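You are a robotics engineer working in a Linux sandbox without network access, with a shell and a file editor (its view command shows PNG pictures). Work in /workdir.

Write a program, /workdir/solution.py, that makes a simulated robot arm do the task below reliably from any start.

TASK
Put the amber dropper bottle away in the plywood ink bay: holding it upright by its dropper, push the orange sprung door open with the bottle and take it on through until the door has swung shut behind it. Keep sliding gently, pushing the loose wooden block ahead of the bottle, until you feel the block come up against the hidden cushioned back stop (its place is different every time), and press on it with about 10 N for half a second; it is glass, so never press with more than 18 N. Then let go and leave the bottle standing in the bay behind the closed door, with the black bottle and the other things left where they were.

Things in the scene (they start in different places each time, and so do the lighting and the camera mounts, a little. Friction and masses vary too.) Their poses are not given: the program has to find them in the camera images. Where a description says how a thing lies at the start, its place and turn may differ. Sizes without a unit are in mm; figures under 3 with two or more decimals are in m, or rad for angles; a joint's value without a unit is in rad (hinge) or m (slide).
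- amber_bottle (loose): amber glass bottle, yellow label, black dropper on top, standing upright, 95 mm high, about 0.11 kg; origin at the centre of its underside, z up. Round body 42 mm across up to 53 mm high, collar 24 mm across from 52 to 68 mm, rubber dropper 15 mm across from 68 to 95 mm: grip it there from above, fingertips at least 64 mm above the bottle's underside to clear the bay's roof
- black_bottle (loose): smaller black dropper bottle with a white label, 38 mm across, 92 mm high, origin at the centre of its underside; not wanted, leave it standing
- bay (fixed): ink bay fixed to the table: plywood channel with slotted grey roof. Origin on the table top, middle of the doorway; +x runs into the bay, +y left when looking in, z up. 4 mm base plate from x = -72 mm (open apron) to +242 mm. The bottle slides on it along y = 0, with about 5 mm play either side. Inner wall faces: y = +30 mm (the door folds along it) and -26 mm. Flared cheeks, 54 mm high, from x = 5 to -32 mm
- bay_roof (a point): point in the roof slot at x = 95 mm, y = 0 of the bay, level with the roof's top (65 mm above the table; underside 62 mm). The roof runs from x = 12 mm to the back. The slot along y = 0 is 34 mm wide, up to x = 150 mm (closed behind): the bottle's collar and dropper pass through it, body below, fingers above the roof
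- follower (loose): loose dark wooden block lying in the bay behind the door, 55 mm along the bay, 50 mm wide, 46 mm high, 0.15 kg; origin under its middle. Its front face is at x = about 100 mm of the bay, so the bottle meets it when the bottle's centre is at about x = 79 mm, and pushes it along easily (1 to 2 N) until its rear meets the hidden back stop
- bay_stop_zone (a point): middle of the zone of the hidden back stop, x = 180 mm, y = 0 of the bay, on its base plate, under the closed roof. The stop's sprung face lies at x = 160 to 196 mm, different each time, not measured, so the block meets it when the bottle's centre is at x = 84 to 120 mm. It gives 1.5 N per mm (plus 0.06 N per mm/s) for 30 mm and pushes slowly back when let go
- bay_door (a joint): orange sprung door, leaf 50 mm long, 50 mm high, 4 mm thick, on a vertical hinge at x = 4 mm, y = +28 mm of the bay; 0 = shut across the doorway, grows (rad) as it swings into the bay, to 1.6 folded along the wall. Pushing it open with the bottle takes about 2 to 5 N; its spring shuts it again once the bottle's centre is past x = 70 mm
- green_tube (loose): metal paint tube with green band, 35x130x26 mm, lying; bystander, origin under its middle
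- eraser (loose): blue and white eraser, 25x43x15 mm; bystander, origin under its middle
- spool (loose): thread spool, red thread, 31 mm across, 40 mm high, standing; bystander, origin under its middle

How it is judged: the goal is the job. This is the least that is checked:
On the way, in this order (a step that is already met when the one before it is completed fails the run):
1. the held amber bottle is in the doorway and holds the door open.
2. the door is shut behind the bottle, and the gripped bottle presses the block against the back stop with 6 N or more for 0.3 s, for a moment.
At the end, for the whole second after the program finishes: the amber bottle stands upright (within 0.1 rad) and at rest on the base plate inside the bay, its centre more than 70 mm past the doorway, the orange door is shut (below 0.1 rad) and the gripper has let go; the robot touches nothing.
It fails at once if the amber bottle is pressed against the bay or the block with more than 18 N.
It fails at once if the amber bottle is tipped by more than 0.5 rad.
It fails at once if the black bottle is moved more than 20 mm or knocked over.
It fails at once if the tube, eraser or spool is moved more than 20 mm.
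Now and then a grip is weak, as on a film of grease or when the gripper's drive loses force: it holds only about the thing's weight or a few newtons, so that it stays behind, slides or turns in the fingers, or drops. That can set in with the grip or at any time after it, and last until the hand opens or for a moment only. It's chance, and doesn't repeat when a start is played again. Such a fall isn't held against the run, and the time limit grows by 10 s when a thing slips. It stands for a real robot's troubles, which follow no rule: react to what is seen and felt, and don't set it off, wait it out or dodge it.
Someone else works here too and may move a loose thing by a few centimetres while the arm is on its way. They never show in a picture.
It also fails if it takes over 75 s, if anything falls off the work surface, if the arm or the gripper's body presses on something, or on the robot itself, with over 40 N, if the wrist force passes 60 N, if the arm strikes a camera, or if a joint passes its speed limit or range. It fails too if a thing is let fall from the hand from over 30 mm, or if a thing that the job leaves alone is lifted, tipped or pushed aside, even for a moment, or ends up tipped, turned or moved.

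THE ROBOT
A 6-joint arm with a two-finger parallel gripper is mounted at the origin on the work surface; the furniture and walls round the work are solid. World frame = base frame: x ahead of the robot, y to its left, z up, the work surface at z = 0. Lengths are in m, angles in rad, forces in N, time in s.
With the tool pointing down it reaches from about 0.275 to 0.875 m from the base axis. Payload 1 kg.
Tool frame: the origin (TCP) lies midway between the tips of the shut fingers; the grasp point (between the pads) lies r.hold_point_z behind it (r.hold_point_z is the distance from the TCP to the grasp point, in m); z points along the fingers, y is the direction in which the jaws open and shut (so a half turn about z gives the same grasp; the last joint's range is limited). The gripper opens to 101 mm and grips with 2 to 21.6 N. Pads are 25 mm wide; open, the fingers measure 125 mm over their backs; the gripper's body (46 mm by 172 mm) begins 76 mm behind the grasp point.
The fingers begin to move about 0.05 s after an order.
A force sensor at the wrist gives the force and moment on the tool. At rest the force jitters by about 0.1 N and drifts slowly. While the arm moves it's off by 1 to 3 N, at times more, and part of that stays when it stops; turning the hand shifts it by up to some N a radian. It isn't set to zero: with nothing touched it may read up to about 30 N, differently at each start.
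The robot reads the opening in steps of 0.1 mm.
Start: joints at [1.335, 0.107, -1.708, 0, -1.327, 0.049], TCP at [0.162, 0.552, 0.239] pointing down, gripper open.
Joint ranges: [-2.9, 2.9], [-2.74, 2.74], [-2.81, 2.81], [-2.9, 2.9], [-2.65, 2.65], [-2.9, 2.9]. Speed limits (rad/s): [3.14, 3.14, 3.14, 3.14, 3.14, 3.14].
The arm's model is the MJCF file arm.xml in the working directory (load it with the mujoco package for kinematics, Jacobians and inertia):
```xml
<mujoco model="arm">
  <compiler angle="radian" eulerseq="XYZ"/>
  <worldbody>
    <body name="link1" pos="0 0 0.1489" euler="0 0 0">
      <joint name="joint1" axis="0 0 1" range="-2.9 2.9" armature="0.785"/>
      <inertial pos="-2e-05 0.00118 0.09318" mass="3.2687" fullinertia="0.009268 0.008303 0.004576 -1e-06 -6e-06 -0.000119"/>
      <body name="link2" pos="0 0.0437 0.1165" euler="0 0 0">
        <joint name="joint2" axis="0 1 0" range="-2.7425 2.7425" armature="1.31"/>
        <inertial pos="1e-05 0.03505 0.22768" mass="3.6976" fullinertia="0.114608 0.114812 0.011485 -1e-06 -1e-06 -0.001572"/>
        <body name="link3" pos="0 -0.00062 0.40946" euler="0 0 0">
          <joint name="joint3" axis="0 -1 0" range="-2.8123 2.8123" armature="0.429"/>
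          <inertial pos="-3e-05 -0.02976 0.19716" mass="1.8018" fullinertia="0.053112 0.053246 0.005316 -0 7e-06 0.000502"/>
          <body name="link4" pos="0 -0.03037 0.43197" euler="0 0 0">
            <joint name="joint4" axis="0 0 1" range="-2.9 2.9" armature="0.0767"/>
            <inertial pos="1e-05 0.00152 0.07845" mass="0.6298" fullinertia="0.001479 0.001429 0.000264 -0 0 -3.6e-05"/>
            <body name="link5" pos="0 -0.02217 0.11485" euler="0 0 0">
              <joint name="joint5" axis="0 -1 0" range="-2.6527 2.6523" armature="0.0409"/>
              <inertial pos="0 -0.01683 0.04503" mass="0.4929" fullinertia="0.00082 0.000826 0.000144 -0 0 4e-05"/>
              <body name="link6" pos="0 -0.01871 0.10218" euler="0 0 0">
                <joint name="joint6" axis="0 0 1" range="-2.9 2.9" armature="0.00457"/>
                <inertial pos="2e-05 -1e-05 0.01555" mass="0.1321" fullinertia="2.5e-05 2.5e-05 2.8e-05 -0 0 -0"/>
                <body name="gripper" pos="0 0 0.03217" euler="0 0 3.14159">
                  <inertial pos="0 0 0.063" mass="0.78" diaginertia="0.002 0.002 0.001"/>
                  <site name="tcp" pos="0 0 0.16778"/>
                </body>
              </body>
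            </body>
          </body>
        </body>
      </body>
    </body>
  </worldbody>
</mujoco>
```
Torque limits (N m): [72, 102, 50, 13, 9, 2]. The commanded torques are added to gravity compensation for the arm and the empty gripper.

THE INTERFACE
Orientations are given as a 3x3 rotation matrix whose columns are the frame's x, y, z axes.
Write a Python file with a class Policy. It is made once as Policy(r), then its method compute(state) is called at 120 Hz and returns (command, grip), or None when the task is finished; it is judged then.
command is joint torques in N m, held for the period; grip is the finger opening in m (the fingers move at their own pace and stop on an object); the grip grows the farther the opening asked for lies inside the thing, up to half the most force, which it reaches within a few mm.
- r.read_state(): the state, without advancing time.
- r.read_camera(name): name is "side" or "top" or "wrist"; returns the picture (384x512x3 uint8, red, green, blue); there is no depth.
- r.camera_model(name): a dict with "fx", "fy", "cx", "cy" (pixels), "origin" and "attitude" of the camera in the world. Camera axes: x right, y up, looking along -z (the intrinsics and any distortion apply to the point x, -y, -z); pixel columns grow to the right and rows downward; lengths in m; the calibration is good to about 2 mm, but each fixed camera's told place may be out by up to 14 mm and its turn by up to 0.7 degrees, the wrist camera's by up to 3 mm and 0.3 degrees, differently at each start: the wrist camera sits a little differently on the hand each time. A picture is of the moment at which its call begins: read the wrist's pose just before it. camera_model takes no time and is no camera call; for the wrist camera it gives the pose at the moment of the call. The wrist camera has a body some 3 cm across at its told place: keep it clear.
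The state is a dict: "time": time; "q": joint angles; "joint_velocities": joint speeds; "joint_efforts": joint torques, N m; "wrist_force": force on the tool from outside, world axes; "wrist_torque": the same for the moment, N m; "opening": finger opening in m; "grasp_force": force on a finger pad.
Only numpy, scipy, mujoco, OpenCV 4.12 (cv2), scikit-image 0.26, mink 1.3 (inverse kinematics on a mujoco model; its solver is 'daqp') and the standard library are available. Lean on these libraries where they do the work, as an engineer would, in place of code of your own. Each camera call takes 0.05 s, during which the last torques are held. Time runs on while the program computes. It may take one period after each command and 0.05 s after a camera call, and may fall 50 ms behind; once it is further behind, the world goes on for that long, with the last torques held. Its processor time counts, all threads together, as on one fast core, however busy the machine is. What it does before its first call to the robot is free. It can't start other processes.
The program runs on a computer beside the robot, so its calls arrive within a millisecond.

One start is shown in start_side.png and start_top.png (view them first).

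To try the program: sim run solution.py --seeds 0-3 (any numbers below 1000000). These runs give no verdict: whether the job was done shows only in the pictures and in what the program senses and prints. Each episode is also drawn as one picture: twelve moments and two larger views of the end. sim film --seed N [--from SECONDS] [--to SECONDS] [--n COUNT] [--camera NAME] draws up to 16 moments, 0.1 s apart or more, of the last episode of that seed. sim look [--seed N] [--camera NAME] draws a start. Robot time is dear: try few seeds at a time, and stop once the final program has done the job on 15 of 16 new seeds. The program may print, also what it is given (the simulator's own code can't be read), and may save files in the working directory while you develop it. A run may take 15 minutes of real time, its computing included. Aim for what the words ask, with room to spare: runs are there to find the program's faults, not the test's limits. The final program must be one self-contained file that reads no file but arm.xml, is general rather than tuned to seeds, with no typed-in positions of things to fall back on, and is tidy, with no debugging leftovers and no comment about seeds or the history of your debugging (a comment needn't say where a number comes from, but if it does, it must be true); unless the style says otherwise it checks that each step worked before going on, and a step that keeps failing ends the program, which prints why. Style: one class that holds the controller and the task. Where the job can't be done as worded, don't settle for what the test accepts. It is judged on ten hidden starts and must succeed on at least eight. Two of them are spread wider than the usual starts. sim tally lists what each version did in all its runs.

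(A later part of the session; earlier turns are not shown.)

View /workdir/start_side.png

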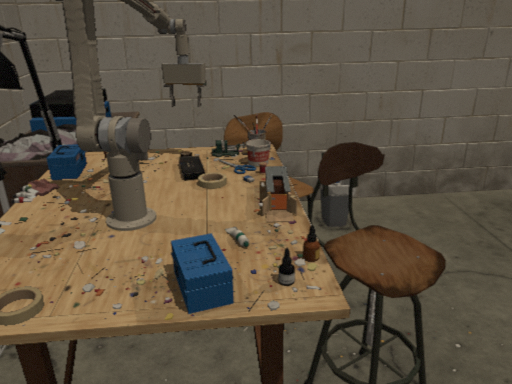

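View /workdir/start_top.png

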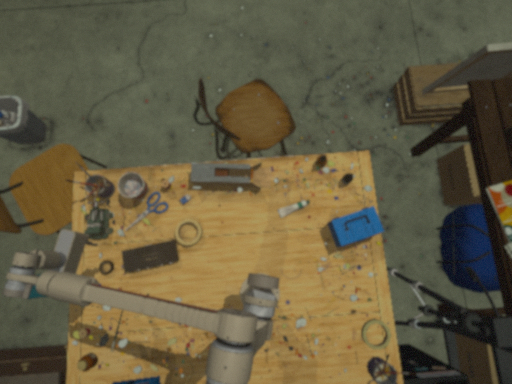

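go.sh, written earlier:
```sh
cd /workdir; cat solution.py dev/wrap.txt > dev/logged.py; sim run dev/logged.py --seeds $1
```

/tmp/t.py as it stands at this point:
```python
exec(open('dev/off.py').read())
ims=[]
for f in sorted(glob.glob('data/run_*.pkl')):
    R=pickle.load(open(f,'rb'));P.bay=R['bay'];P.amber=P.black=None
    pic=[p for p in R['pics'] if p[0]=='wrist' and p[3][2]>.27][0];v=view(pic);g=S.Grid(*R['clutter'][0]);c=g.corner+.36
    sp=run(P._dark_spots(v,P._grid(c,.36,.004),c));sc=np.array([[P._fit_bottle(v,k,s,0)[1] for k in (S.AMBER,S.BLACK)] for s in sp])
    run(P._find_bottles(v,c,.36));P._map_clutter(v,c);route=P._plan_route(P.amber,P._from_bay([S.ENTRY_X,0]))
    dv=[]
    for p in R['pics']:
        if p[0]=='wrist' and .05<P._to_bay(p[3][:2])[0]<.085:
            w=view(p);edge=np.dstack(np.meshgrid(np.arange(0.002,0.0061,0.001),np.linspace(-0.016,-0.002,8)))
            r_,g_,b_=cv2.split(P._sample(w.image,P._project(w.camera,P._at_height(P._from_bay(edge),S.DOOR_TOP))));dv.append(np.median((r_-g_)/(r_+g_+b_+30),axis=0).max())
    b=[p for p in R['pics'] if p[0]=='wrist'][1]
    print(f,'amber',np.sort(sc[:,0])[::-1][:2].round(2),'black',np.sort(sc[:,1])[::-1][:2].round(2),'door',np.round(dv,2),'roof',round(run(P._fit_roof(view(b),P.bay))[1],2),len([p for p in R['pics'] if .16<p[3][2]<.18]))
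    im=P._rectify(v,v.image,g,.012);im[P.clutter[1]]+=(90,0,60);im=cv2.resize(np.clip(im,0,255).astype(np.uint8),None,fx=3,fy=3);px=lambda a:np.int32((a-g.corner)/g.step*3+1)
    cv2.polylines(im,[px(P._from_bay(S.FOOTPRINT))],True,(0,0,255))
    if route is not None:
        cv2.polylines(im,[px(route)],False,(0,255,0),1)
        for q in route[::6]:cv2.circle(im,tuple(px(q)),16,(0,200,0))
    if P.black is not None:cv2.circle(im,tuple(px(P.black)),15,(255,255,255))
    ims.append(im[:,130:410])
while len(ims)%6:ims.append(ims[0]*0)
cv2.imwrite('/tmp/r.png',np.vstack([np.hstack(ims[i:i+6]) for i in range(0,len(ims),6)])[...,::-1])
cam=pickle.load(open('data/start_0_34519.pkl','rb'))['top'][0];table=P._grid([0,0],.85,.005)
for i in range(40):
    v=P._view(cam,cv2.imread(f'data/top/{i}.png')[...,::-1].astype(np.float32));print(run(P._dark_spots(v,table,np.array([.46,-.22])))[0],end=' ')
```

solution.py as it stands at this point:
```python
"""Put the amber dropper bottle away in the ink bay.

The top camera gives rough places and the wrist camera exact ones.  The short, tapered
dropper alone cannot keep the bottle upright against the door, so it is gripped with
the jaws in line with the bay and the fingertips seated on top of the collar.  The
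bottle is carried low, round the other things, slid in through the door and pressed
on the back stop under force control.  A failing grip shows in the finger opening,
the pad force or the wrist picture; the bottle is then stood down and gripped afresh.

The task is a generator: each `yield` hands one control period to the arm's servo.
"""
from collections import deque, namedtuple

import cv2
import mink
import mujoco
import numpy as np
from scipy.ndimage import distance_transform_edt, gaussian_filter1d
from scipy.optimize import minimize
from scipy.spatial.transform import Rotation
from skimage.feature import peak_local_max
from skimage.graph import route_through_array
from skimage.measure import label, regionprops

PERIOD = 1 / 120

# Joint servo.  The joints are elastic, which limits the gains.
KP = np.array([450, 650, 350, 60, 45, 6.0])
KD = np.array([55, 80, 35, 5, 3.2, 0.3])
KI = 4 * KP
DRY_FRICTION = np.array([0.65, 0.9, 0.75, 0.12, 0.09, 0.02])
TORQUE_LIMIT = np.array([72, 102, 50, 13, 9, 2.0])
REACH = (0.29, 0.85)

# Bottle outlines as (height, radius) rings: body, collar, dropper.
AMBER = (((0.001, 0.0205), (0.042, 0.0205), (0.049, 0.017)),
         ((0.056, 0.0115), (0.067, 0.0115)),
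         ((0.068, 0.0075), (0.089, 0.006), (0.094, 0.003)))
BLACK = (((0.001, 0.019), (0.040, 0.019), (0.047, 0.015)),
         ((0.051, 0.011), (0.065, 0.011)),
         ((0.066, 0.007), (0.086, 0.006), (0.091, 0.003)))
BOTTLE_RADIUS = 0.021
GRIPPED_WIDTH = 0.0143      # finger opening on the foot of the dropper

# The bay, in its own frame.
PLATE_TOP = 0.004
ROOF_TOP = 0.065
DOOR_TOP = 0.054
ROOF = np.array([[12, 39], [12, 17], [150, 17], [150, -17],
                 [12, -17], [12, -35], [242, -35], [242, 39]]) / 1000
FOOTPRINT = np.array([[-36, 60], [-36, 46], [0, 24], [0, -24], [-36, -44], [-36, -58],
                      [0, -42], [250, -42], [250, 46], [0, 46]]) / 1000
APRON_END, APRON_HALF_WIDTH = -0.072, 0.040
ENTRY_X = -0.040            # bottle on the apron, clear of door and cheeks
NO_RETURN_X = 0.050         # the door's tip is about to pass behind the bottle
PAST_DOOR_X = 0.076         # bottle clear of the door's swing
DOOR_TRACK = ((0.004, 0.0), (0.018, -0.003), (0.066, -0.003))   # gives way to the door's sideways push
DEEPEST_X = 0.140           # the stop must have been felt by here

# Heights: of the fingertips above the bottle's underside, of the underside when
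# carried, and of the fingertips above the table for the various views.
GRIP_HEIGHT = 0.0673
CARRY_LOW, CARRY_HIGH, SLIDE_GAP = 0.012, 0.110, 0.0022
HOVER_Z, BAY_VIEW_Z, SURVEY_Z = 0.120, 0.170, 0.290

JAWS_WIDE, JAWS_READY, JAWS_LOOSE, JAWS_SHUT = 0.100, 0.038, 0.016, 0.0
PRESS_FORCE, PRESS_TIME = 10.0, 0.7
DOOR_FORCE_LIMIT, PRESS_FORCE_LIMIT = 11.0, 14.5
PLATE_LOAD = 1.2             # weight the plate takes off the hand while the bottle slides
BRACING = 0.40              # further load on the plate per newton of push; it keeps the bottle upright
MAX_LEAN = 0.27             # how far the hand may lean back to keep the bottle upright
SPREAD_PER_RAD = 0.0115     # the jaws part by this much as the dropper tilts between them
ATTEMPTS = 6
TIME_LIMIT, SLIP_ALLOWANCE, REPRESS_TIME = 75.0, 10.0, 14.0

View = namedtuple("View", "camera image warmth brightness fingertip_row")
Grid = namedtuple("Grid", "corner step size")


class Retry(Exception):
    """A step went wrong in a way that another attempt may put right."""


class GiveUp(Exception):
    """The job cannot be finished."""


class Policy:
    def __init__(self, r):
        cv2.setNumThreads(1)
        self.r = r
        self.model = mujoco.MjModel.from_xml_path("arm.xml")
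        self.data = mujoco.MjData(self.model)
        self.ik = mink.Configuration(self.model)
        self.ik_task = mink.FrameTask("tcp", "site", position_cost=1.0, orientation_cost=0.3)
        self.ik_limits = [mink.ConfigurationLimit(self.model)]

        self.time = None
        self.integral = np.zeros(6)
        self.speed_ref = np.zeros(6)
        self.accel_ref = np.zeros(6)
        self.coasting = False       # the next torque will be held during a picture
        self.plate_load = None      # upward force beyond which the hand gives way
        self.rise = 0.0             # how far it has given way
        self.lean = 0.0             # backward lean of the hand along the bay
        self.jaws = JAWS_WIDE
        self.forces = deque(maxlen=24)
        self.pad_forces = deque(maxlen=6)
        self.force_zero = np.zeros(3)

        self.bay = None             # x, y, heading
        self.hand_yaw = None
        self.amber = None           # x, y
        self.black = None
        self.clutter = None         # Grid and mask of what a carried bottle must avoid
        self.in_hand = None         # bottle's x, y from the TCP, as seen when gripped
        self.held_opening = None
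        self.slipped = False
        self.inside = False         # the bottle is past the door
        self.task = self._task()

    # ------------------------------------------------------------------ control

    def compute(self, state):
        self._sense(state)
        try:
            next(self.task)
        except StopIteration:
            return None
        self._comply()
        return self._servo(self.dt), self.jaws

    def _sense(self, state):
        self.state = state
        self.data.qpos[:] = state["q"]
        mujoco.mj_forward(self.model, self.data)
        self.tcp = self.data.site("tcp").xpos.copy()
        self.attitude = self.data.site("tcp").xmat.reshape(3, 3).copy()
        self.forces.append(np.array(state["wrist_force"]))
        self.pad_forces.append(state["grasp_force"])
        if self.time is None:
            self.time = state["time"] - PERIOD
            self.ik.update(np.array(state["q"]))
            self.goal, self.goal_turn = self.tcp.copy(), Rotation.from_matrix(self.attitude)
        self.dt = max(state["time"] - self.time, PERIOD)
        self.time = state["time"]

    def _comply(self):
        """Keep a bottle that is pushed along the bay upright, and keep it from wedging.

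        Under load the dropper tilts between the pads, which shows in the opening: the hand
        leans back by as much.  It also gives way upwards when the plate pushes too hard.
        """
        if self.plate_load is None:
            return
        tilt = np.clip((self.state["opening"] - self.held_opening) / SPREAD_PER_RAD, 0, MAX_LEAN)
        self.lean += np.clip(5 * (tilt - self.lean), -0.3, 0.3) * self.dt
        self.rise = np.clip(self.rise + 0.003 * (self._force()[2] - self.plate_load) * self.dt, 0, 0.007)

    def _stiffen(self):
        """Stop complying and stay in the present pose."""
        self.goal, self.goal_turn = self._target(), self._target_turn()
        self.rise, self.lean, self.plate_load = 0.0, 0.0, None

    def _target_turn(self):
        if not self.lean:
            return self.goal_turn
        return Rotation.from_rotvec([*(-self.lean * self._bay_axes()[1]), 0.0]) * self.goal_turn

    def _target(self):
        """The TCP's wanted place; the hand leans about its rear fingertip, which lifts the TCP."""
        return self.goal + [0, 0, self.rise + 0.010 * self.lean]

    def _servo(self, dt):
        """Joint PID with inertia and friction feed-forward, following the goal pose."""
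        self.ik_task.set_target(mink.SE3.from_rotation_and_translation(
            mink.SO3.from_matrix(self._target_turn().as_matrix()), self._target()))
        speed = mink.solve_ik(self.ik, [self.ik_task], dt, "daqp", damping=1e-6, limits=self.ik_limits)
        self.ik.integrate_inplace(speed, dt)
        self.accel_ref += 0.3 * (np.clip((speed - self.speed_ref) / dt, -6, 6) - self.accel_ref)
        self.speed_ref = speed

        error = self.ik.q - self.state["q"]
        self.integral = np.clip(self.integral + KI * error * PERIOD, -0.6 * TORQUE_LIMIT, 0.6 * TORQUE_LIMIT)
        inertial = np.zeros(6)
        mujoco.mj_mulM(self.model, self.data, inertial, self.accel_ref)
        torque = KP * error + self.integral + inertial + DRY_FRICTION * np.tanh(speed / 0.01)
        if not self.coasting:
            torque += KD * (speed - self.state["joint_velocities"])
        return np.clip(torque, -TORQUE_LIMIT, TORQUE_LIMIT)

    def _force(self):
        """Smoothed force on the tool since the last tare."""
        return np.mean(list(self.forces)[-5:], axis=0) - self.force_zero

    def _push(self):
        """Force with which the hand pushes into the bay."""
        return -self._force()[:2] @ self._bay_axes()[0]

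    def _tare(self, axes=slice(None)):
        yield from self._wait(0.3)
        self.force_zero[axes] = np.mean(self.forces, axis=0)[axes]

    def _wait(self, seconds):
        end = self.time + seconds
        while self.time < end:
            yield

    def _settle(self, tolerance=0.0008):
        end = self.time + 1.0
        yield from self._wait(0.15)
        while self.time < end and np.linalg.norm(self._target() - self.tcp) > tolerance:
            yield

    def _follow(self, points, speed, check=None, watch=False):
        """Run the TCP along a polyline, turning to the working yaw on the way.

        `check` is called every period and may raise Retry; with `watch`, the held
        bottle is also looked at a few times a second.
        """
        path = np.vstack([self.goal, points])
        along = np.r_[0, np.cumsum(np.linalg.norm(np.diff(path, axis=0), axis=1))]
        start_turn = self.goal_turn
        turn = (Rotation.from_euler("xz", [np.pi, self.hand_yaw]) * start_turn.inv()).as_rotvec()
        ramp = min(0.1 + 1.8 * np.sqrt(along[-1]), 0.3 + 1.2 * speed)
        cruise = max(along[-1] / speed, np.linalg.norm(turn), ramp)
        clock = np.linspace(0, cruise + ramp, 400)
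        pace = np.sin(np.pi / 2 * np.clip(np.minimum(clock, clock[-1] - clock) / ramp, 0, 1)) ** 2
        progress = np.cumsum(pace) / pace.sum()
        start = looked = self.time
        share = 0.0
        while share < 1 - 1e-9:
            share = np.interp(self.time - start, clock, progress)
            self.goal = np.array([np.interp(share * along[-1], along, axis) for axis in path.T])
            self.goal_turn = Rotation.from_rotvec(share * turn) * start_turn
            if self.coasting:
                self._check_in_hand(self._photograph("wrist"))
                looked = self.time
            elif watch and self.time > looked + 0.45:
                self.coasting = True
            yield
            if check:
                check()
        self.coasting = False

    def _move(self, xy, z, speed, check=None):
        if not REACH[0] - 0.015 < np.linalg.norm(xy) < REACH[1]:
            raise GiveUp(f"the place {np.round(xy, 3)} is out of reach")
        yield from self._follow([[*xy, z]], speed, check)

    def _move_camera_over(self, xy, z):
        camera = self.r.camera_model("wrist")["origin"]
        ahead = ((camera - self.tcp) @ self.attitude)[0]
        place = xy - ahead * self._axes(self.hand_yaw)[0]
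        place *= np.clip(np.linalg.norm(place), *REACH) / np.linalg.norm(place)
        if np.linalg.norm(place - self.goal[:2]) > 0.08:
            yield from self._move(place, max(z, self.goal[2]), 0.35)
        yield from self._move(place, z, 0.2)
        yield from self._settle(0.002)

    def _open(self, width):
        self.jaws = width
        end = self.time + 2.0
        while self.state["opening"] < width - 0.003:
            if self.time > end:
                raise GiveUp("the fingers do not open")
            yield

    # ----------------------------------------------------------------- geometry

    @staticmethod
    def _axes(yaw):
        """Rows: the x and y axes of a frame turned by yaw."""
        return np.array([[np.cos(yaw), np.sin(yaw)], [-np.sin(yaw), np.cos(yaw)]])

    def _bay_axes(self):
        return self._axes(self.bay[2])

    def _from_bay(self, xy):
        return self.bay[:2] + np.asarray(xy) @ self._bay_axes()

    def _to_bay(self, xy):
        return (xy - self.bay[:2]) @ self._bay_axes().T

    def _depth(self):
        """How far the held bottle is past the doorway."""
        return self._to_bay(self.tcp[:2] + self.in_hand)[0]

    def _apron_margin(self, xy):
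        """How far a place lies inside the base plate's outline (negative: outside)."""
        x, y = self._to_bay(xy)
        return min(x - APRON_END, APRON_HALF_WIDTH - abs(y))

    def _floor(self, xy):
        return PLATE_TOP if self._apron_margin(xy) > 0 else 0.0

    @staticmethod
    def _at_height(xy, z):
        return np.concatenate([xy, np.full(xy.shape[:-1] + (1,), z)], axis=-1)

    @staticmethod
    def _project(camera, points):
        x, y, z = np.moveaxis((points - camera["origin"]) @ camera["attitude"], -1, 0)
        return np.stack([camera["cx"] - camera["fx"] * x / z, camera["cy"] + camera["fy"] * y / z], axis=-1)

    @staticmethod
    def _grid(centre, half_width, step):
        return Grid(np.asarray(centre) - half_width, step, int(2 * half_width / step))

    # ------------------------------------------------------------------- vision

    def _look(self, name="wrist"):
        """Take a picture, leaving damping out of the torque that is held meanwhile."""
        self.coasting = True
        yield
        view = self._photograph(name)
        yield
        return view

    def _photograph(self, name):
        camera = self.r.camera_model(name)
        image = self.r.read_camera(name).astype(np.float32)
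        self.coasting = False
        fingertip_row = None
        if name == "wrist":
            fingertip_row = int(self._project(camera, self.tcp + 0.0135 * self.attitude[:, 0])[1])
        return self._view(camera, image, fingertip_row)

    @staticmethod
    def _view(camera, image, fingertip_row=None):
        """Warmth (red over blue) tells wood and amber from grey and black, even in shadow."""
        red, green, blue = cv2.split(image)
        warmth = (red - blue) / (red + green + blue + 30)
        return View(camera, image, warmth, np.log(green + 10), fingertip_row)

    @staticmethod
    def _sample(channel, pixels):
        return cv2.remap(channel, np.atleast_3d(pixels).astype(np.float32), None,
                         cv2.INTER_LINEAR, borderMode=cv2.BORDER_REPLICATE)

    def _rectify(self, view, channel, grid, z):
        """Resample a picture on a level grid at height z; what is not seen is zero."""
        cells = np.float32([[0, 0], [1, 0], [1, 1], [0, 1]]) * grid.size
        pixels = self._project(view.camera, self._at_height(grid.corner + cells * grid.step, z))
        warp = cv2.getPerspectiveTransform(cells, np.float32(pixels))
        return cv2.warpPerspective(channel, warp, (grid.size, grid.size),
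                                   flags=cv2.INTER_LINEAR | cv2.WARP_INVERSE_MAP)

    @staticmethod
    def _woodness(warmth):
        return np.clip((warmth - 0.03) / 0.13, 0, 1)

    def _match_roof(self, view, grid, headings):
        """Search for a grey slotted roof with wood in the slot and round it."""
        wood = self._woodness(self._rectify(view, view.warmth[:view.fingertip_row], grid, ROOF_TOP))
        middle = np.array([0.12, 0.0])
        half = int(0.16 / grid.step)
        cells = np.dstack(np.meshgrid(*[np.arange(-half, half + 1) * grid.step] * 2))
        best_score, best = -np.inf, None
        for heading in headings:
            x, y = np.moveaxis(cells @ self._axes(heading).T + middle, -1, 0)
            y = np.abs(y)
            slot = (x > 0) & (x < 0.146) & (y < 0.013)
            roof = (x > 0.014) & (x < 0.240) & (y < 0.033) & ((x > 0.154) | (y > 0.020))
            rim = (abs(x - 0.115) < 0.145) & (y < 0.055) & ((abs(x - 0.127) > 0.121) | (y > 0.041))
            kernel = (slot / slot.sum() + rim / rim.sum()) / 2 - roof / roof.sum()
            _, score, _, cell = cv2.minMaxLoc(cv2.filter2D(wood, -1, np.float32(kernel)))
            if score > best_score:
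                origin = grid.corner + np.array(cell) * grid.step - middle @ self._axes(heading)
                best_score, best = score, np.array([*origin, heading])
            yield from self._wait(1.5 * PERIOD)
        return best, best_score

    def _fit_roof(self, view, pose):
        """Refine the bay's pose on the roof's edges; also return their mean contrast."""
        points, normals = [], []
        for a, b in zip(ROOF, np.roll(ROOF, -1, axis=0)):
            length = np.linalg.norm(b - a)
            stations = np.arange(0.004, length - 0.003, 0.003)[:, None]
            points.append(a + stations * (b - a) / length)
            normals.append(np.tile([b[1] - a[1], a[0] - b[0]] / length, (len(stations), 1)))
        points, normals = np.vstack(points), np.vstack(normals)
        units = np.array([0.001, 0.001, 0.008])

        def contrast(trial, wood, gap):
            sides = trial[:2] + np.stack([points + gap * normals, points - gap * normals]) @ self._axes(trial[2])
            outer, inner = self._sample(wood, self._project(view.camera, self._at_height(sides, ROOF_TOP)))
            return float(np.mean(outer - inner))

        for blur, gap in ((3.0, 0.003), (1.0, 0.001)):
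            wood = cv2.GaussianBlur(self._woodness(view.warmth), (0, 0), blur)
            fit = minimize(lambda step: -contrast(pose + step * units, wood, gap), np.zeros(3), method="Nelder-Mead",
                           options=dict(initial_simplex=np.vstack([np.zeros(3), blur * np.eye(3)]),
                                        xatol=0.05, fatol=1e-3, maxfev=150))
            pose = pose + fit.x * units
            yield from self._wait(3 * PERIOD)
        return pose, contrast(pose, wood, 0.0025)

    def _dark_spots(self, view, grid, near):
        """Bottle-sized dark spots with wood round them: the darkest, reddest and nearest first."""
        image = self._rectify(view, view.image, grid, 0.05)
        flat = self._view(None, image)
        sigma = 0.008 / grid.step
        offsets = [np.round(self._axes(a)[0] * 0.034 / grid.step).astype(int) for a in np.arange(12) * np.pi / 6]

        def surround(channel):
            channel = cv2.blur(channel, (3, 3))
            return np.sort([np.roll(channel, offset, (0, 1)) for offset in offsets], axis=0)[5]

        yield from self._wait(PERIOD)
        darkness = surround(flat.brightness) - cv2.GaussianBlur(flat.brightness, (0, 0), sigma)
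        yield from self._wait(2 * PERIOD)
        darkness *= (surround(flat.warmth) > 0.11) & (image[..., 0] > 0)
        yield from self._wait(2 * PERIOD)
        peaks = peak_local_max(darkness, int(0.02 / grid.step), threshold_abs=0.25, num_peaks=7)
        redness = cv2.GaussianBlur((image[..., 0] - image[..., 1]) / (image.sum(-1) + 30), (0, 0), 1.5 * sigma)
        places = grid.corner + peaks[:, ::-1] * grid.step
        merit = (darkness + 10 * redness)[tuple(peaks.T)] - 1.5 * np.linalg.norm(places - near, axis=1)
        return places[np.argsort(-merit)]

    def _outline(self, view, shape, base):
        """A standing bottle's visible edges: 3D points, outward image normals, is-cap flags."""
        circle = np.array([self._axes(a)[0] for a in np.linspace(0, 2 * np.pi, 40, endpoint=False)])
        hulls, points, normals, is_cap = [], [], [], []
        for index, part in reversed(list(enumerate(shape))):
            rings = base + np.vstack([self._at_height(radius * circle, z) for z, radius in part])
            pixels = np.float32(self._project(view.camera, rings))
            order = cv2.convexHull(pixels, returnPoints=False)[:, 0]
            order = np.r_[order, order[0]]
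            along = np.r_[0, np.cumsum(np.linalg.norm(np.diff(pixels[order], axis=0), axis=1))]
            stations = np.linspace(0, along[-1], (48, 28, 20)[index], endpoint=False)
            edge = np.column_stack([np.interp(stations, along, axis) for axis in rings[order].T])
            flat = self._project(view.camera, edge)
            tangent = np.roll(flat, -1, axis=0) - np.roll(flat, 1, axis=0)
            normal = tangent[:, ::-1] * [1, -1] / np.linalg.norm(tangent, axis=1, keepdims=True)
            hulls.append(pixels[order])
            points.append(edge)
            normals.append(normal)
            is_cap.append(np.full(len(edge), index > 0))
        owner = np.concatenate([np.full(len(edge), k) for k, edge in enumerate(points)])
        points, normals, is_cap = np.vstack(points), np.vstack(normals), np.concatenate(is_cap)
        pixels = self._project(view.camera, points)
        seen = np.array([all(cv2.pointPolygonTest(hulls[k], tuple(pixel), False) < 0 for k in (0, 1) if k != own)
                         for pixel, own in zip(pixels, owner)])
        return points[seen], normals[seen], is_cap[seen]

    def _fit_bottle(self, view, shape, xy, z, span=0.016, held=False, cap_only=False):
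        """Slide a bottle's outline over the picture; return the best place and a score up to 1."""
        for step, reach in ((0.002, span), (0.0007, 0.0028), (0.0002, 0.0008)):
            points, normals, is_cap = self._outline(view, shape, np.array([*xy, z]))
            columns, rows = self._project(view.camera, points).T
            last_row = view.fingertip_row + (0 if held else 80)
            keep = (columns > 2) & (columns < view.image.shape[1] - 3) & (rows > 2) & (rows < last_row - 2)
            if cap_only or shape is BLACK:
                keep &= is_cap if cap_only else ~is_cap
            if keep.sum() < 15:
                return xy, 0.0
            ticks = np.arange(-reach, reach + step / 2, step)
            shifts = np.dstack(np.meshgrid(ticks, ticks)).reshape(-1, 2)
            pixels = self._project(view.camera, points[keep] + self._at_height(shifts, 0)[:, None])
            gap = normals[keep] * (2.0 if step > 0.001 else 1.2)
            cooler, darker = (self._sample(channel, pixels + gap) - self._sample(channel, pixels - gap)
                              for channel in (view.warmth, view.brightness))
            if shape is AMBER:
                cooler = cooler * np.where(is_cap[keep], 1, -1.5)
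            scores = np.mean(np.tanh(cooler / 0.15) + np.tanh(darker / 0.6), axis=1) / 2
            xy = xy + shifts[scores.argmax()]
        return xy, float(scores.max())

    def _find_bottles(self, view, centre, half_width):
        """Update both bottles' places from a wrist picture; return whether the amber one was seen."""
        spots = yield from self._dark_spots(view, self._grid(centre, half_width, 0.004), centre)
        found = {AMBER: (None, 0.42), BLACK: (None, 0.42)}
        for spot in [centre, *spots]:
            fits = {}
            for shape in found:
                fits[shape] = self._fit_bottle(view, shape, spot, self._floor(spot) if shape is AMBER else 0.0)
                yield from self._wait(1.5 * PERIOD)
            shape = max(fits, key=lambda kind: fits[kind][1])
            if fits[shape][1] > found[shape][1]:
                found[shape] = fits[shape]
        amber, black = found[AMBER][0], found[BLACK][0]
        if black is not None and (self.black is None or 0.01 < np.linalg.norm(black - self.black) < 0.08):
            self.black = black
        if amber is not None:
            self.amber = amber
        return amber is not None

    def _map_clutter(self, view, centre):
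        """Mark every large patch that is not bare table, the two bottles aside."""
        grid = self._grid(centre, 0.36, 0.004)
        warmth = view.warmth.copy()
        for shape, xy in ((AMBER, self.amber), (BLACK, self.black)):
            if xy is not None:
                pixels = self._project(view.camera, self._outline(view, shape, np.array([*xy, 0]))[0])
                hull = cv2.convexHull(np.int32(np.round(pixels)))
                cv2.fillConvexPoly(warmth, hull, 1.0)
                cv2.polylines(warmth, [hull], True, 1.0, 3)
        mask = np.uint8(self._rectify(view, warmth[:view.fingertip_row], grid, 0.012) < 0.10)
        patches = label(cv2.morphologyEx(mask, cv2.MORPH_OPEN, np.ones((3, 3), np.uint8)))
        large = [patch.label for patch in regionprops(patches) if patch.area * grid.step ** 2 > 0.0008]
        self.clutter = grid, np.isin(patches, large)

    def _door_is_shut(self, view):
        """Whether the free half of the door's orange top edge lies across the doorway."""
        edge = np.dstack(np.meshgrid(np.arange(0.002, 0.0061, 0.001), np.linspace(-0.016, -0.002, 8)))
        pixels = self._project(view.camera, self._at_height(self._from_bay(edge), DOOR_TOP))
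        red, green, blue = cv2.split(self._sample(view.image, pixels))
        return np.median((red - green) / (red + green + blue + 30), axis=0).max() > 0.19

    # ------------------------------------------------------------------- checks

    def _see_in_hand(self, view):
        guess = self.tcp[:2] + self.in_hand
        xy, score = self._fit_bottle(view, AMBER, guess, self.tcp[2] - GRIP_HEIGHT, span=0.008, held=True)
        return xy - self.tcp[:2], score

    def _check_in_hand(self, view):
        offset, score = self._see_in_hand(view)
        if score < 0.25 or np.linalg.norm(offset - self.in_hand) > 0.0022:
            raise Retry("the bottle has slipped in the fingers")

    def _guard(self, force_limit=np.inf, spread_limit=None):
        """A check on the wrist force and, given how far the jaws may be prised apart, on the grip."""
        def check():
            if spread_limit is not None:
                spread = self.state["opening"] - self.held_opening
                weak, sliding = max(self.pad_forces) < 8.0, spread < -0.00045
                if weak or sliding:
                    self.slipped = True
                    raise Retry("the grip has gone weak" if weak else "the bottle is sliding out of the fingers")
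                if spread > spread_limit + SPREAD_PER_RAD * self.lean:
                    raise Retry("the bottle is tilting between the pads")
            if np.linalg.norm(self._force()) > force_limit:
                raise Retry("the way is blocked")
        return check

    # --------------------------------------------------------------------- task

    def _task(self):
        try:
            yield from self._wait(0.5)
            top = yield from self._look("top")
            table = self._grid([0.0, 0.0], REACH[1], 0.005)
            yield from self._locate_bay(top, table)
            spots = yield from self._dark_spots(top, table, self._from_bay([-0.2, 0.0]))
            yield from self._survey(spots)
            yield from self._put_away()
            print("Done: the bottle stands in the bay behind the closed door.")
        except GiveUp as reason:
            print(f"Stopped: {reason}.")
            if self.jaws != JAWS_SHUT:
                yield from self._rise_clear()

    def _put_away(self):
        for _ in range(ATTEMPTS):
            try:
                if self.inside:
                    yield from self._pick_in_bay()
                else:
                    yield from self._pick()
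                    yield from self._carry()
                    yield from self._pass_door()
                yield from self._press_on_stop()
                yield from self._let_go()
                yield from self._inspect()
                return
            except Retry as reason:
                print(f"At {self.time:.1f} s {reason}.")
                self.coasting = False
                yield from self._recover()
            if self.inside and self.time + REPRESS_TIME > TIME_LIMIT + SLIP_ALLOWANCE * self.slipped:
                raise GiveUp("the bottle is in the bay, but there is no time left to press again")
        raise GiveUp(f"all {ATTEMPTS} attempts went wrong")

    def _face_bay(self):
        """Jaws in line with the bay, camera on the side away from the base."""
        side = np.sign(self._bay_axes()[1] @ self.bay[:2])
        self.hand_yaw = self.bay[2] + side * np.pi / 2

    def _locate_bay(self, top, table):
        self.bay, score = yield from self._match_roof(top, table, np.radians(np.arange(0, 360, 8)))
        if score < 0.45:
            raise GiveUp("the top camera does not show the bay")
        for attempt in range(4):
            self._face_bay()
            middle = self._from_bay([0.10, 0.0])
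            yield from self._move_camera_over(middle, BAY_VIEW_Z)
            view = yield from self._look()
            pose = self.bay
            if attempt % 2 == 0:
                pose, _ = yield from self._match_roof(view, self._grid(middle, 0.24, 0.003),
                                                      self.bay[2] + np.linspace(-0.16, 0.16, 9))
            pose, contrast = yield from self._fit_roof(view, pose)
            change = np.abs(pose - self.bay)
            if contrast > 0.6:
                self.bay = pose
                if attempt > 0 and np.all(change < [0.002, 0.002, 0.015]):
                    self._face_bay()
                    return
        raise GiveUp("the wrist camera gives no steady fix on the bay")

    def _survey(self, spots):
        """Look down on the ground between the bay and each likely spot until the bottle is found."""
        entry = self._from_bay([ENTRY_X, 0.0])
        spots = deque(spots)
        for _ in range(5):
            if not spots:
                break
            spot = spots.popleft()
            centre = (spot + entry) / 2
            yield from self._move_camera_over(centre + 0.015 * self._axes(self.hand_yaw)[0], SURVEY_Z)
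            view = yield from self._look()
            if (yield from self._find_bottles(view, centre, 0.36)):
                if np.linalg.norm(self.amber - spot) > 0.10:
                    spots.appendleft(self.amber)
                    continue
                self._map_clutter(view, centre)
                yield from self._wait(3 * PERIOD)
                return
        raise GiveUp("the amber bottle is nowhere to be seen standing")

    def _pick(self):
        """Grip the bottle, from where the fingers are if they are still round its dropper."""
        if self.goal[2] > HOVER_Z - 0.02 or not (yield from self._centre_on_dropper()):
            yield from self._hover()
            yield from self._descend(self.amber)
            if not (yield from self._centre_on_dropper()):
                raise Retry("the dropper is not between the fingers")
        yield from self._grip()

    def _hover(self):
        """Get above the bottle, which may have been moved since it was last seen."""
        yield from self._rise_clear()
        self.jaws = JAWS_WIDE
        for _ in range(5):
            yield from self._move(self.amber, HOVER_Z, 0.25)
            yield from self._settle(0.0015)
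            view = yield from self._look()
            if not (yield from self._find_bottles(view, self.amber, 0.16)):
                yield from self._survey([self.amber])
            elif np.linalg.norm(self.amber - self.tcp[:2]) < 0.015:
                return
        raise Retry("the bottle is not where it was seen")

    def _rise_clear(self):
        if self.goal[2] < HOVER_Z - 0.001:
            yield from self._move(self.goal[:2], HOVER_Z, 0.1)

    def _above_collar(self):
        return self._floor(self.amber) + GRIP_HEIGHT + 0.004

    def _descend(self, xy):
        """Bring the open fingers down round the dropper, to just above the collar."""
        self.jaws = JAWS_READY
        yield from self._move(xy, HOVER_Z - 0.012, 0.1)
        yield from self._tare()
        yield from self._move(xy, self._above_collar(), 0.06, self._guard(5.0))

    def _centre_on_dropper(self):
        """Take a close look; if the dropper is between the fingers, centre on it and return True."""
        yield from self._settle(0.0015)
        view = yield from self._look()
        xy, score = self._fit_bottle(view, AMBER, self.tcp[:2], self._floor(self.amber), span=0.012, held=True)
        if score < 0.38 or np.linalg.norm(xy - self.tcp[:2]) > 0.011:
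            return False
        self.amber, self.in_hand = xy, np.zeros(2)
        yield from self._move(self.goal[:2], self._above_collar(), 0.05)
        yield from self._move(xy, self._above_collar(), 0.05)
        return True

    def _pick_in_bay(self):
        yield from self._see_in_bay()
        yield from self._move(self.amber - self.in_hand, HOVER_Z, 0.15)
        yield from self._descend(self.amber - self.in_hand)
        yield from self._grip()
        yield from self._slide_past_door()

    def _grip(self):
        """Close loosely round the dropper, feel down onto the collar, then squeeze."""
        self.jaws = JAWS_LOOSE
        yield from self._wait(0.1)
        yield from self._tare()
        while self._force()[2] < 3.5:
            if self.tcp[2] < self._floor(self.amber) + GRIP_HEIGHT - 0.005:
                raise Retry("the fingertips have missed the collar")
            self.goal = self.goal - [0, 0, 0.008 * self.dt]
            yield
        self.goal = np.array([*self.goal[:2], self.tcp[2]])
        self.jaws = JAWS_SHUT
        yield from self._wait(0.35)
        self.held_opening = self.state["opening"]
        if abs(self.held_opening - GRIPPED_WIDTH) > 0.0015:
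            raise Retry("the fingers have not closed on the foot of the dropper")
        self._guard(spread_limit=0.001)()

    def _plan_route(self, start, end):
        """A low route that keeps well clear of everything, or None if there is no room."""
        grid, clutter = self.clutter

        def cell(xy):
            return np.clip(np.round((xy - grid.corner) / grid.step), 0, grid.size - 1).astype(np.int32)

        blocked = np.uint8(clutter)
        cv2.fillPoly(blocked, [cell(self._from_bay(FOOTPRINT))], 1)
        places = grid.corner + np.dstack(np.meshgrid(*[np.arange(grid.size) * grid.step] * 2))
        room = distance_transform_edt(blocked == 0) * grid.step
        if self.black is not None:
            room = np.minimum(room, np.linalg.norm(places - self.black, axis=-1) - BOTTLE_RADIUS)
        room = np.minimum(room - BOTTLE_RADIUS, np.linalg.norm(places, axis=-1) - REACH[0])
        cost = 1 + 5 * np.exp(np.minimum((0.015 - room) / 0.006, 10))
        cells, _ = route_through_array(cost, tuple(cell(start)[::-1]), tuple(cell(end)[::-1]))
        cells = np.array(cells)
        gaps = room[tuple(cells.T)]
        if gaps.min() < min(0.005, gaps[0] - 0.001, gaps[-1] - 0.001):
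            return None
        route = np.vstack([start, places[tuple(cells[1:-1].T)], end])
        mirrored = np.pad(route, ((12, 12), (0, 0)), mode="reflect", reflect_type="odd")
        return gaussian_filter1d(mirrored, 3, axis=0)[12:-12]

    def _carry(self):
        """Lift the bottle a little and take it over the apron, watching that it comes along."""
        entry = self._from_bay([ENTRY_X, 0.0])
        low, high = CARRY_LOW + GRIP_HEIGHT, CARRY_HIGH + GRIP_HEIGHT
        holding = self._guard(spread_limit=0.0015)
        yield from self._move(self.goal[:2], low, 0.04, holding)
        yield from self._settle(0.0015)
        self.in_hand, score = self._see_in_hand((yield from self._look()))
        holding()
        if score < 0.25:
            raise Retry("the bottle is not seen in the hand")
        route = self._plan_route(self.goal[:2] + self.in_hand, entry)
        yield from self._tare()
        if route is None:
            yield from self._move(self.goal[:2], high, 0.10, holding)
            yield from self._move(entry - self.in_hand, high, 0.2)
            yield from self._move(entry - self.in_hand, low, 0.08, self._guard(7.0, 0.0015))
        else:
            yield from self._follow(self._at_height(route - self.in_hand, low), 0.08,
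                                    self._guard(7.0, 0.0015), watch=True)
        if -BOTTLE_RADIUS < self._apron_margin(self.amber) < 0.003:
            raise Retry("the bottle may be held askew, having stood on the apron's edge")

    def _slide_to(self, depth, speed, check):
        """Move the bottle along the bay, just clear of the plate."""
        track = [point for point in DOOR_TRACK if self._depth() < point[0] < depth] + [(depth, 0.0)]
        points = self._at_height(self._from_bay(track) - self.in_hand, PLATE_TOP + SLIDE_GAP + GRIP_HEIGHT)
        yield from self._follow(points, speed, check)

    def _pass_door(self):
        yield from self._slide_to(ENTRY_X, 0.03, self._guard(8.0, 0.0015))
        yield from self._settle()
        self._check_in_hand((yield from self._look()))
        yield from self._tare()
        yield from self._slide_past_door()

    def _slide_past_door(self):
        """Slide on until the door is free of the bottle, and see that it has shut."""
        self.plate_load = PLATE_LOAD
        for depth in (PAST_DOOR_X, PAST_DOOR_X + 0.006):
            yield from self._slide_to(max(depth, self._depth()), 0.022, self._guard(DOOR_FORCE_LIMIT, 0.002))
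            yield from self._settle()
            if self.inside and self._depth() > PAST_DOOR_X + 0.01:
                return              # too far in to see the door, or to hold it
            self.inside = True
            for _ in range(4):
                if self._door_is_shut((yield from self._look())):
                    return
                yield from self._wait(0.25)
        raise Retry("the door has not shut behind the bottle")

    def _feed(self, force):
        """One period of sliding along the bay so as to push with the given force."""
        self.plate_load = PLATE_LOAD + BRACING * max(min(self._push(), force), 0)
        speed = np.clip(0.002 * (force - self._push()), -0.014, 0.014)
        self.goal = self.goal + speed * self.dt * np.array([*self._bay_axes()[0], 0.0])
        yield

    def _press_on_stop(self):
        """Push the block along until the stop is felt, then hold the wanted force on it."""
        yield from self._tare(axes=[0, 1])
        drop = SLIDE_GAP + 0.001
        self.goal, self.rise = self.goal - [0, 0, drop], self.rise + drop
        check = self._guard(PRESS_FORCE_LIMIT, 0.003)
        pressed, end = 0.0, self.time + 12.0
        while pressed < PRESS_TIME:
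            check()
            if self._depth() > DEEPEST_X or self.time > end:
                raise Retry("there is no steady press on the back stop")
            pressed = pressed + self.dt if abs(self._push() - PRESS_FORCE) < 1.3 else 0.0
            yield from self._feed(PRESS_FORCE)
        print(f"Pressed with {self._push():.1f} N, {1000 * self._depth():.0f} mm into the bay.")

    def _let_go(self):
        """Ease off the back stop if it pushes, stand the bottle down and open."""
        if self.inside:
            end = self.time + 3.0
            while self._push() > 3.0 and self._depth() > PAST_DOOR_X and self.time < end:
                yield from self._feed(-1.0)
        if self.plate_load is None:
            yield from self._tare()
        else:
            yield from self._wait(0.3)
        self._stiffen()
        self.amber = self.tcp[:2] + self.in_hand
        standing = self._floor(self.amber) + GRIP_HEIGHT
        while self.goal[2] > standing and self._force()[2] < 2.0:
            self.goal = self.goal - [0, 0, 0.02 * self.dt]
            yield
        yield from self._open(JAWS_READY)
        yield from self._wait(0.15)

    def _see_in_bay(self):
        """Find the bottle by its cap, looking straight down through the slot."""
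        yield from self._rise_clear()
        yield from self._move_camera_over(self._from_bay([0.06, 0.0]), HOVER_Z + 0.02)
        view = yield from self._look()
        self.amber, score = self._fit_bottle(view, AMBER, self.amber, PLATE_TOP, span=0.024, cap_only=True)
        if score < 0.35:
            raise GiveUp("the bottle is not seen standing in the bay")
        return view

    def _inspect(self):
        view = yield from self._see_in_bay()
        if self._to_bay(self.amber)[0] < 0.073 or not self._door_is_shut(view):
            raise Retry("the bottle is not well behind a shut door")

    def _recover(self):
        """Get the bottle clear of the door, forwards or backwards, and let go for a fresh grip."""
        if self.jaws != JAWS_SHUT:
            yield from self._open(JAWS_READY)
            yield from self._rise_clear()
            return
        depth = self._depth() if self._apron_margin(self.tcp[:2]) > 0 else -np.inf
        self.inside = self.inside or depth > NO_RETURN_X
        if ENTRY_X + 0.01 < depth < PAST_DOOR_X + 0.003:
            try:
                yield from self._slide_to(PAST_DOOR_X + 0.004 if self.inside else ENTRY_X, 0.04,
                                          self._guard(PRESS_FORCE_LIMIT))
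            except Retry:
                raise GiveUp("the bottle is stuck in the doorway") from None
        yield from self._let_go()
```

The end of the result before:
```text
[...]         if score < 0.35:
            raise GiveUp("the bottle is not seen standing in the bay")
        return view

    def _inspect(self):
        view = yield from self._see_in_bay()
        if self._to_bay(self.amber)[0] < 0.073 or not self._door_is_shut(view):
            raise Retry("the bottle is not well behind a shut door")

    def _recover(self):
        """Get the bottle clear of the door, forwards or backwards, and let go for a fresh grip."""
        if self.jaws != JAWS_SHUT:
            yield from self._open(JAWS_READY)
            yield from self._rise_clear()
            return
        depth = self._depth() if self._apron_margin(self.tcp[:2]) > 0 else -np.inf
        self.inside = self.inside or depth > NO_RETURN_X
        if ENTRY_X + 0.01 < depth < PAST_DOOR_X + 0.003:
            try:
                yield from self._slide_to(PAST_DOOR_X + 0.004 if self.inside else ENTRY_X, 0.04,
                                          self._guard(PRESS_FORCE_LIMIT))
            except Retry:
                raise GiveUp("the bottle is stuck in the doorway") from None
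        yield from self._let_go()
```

```bash
cd /workdir; python - <<'E'
s=open('solution.py').read()
def rep(a,b):
    global s
    assert s.count(a)==1,(s.count(a),a)
    s=s.replace(a,b)
a=s.index("    def _door_is_shut");b=s.index("    # ------------------------------------------------------------------- checks")
s=s[:a]+'''    def _door_is_shut(self, view):
        """Whether the free half of the door's top edge lies across the doorway, redder than the apron."""
        edge = np.dstack(np.meshgrid(np.arange(0.002, 0.0061, 0.001), np.linspace(-0.016, -0.002, 8)))

        def redness(points):
            pixels = self._project(view.camera, self._at_height(self._from_bay(points), DOOR_TOP))
            red, green, blue = cv2.split(self._sample(view.image, pixels))
            return np.median((red - green) / (red + green + blue + 30), axis=0)

        return redness(edge).max() > np.median(redness(edge - [0.02, 0.0])) + 0.06

'''+s[b:]
rep("        self.black = None\n","        self.black = []             # every place where the black bottle has been seen\n")
rep('''        if black is not None and (self.black is None or 0.01 < np.linalg.norm(black - self.black) < 0.08):
            self.black = black
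''','''        if black is not None and all(np.linalg.norm(black - known) > 0.01 for known in self.black):
            self.black.append(black)
''')
a=s.index("        for shape, xy in ((AMBER, self.amber), (BLACK");b=s.index("        mask = np.uint8(self._rectify")
s=s[:a]+'''        for shape, xy in [(AMBER, self.amber)] + [(BLACK, xy) for xy in self.black[-1:]]:
            pixels = self._project(view.camera, self._outline(view, shape, np.array([*xy, 0]))[0])
            hull = cv2.convexHull(np.int32(np.round(pixels)))
            cv2.fillConvexPoly(warmth, hull, 1.0)
            cv2.polylines(warmth, [hull], True, 1.0, 3)
'''+s[b:]
rep('''        if self.black is not None:
            room = np.minimum(room, np.linalg.norm(places - self.black, axis=-1) - BOTTLE_RADIUS)''','''        for black in self.black:
            room = np.minimum(room, np.linalg.norm(places - black, axis=-1) - BOTTLE_RADIUS)''')
rep("self._from_bay([-0.2, 0.0]))","self.bay[:2])")
rep("- 1.5 * np.linalg.norm(places - near","- np.linalg.norm(places - near")
rep("looked at a few times a second","looked at about twice a second")
rep("PLATE_LOAD = 1.2             #","PLATE_LOAD = 1.2            #")
rep("self._servo(self.dt)","self._servo()")
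rep('''    def _servo(self, dt):
        """Joint PID with inertia and friction feed-forward, following the goal pose."""
''','''    def _servo(self):
        """Joint PID with inertia and friction feed-forward, following the goal pose."""
        dt = self.dt
''')
rep("as seen when gripped","as the wrist camera sees it")
rep('''        self.time = None
''','''        self.state = self.time = self.dt = None
        self.tcp = self.attitude = None
        self.goal = self.goal_turn = None
''')
open('solution.py','w').write(s)
w=open('dev/wrap.txt').read().replace("print('log',n,","print('log',n,'blacks',len(s.black),");open('dev/wrap.txt','w').write(w)
E
cat > /tmp/t.py <<'E'
exec(open('dev/off.py').read())
for f in sorted(glob.glob('data/run_*.pkl')):
    R=pickle.load(open(f,'rb'));P.bay=R['bay'];dv=[];bl=[]
    edge=np.dstack(np.meshgrid(np.arange(0.002,0.0061,0.001),np.linspace(-0.016,-0.002,8)))
    def red(w,e):
        r_,g_,b_=cv2.split(P._sample(w.image,P._project(w.camera,P._at_height(P._from_bay(e),S.DOOR_TOP))));return np.median((r_-g_)/(r_+g_+b_+30),axis=0)
    for p in R['pics']:
        if p[0]=='wrist' and .05<P._to_bay(p[3][:2])[0]<.085:
            w=view(p);dv.append(red(w,edge).max()-np.median(red(w,edge-[.02,0])))
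        if p[0]=='wrist' and .11<p[3][2]<.125:
            P.black=[];run(P._find_bottles(view(p),p[3][:2],.16));bl+=[np.round((b-R['black'])*1e3) for b in P.black]
    print(f,np.round(dv,2),*bl)
cam=pickle.load(open('data/start_0_34519.pkl','rb'))['top'][0];table=P._grid([0,0],.85,.005)
for i in range(40):
    v=P._view(cam,cv2.imread(f'data/top/{i}.png')[...,::-1].astype(np.float32));print(run(P._dark_spots(v,table,np.array([.46,.02])))[0],end=' ')
E
python /tmp/t.py; echo
cat solution.py dev/wrap.txt > dev/logged.py; echo "Policy._plan_route=lambda s,a,b:None" >> dev/logged.py; sim run dev/logged.py --seeds 30; sh dev/go.sh 100-102
```

```text
data/run_10071.pkl [0.26 0.27]
data/run_1452.pkl [0.27 0.25] [0. 0.]
data/run_158.pkl [0.28 0.25] [-1.  1.] [-2.  1.]
data/run_3105.pkl [0.21 0.2 ] [-1. -1.] [-1. -1.]
data/run_3367.pkl [0.23 0.25] [ 0. -1.]
data/run_3451.pkl [0.2 0.2]
data/run_3908.pkl [0.21 0.2 ] [-1.  0.]
data/run_5125.pkl [0.22 0.22] [-0.  1.]
data/run_630.pkl [0.21 0.21 0.21 0.21 0.22 0.21 0.21 0.21 0.21]
data/run_7297.pkl [0.18 0.18] [ 0. -1.] [ 0. -1.]
data/run_7790.pkl [0.24 0.2 ]
[ 0.465 -0.405] [ 0.505 -0.245] [ 0.45 -0.22] [ 0.495 -0.38 ] [ 0.465 -0.24 ] [ 0.36 -0.27] [-0.13   0.635] [ 0.38  -0.195] [ 0.45  -0.275] [ 0.45 -0.25] [ 0.405 -0.235] [ 0.435 -0.275] [ 0.395 -0.255] [ 0.455 -0.155] [ 0.365 -0.26 ] [ 0.375 -0.215] [ 0.405 -0.29 ] [ 0.42  -0.165] [ 0.485 -0.28 ] [ 0.43 -0.09] [ 0.475 -0.25 ] [ 0.465 -0.35 ] [ 0.455 -0.225] [ 0.4  -0.25] [ 0.415 -0.275] [ 0.45 -0.4 ] [ 0.495 -0.1  ] [ 0.46  -0.275] [ 0.44  -0.245] [ 0.42  -0.085] [ 0.44 -0.39] [ 0.39  -0.195] [ 0.485 -0.285] [ 0.445 -0.12 ] [ 0.445 -0.36 ] [ 0.385 -0.285] [ 0.34  -0.285] [ 0.365 -0.375] [ 0.42  -0.235] [ 0.53  -0.285] 
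seed 30: ran (37.8 s, 0.16 s of it while the program computed)
  peaks (forces smoothed over 0.04 s; joint_speed as a share of its limit): {'wrist_N': 10.6, 'joint_speed': 0.29}
  printed:
    Pressed with 9.5 N, 109 mm into the bay.
    final [89.7 -0.8] 0.65
    Done: the bottle stands in the bay behind the closed door.
    log 1570 blacks 1 bay [0.46  0.003 1.648] in_hand [0.  0.4] held 0.014157
    door F 7.2 Fz 2.5 open 14.2..14.9; press F 11.0 Fz 5.5 open 14.2..18.9; inhand dev 0.6 score 0.77
seed 30 drawn, picture: /workdir/pics/film_28_30.png
1 run
seed 100: stopped at 9.62 s: the arm or the gripper's body pressed on something with over 40 N (arm upper on desk_lamp_c3) (9.62 s)
  peaks (forces smoothed over 0.04 s; joint_speed as a share of its limit): {'wrist_N': 3.53, 'joint_speed': 0.49}
seed 101: ran (35.43 s, 0.16 s of it while the program computed)
  peaks (forces smoothed over 0.04 s; joint_speed as a share of its limit): {'wrist_N': 10.62, 'joint_speed': 0.34}
  printed:
    Pressed with 9.8 N, 116 mm into the bay.
    final [102.7  -0.7] 0.77
    Done: the bottle stands in the bay behind the closed door.
    log 7060 blacks 1 bay [ 0.45  -0.141  1.652] in_hand [-0.2 -0.2] held 0.014157
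    door F 6.2 Fz 1.7 open 14.2..14.6; press F 11.3 Fz 5.8 open 14.2..18.3; inhand dev 0.4 score 0.72
seed 102: ran (38.35 s, 0.12 s of it while the program computed)
  peaks (forces smoothed over 0.04 s; joint_speed as a share of its limit): {'wrist_N': 10.8, 'joint_speed': 0.27}; upsets: ['amber_bottle was moved 26 mm at 8.9 s']
  printed:
    Pressed with 9.7 N, 124 mm into the bay.
    final [110.5  -0.2] 0.69
    Done: the bottle stands in the bay behind the closed door.
    log 6793 blacks 1 bay [0.465 0.027 1.562] in_hand [-0.2  0.3] held 0.013915
    door F 7.8 Fz 1.7 open 13.8..14.6; press F 11.3 Fz 5.7 open 13.9..18.0; inhand dev 0.7 score 0.63
seed 100 drawn, picture: /workdir/pics/film_31_100.png
seed 101 drawn, picture: /workdir/pics/film_31_101.png
seed 102 drawn, picture: /workdir/pics/film_31_102.png
3 run
```

View /workdir/pics/film_31_100.png

```bash
cd /workdir; for s in 100 $(seq 40 69); do p=$(sim look --seed $s --camera top | awk '{print $2}'); mv $p data/top/$s.png; done; ls data/top | wc -l
```

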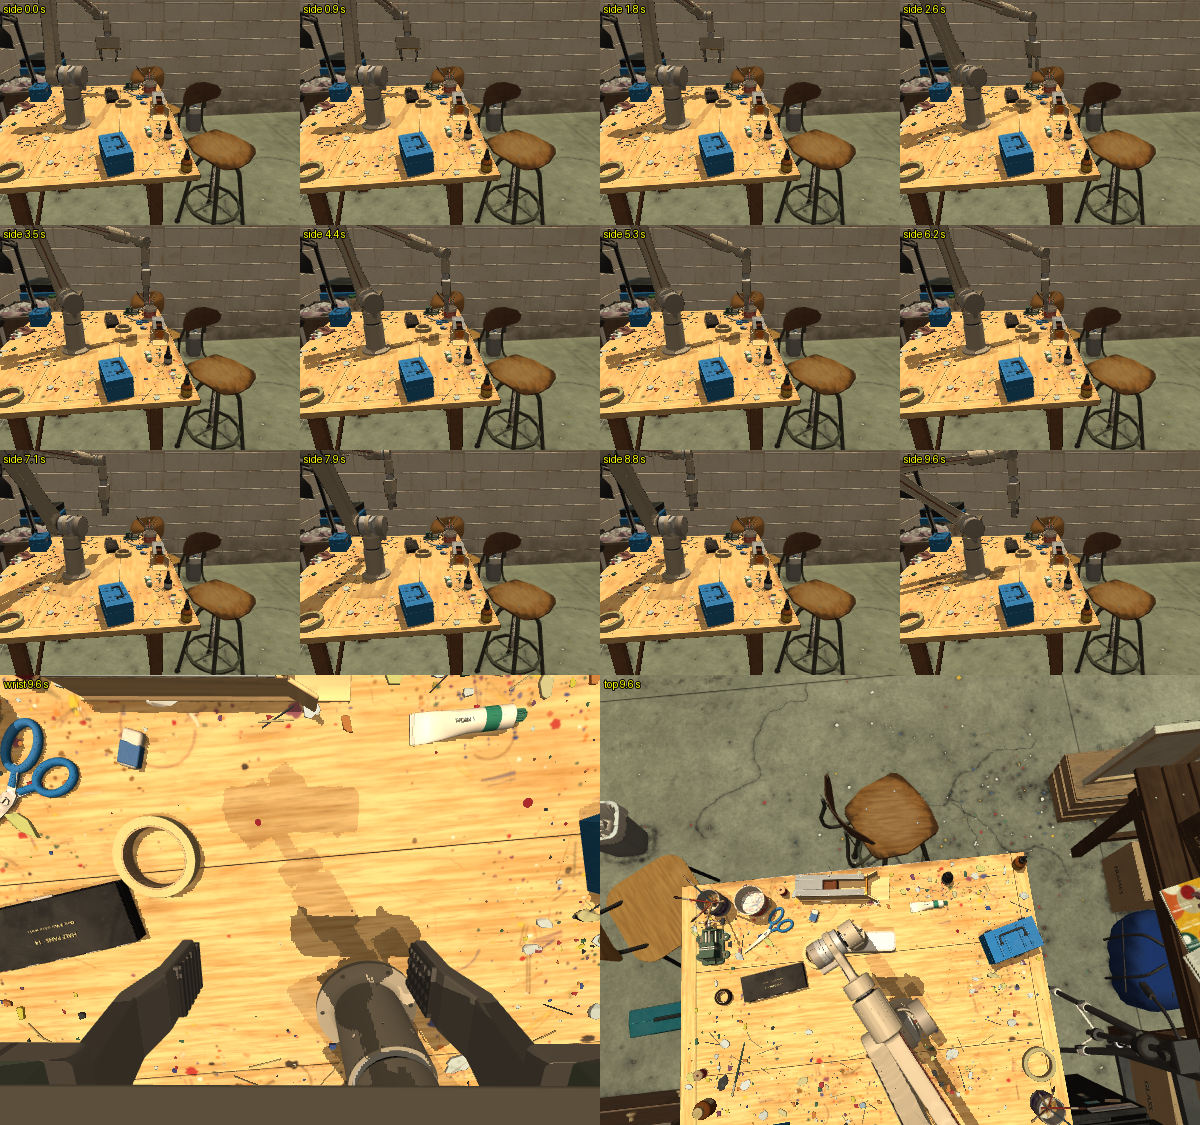

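```text
71
```

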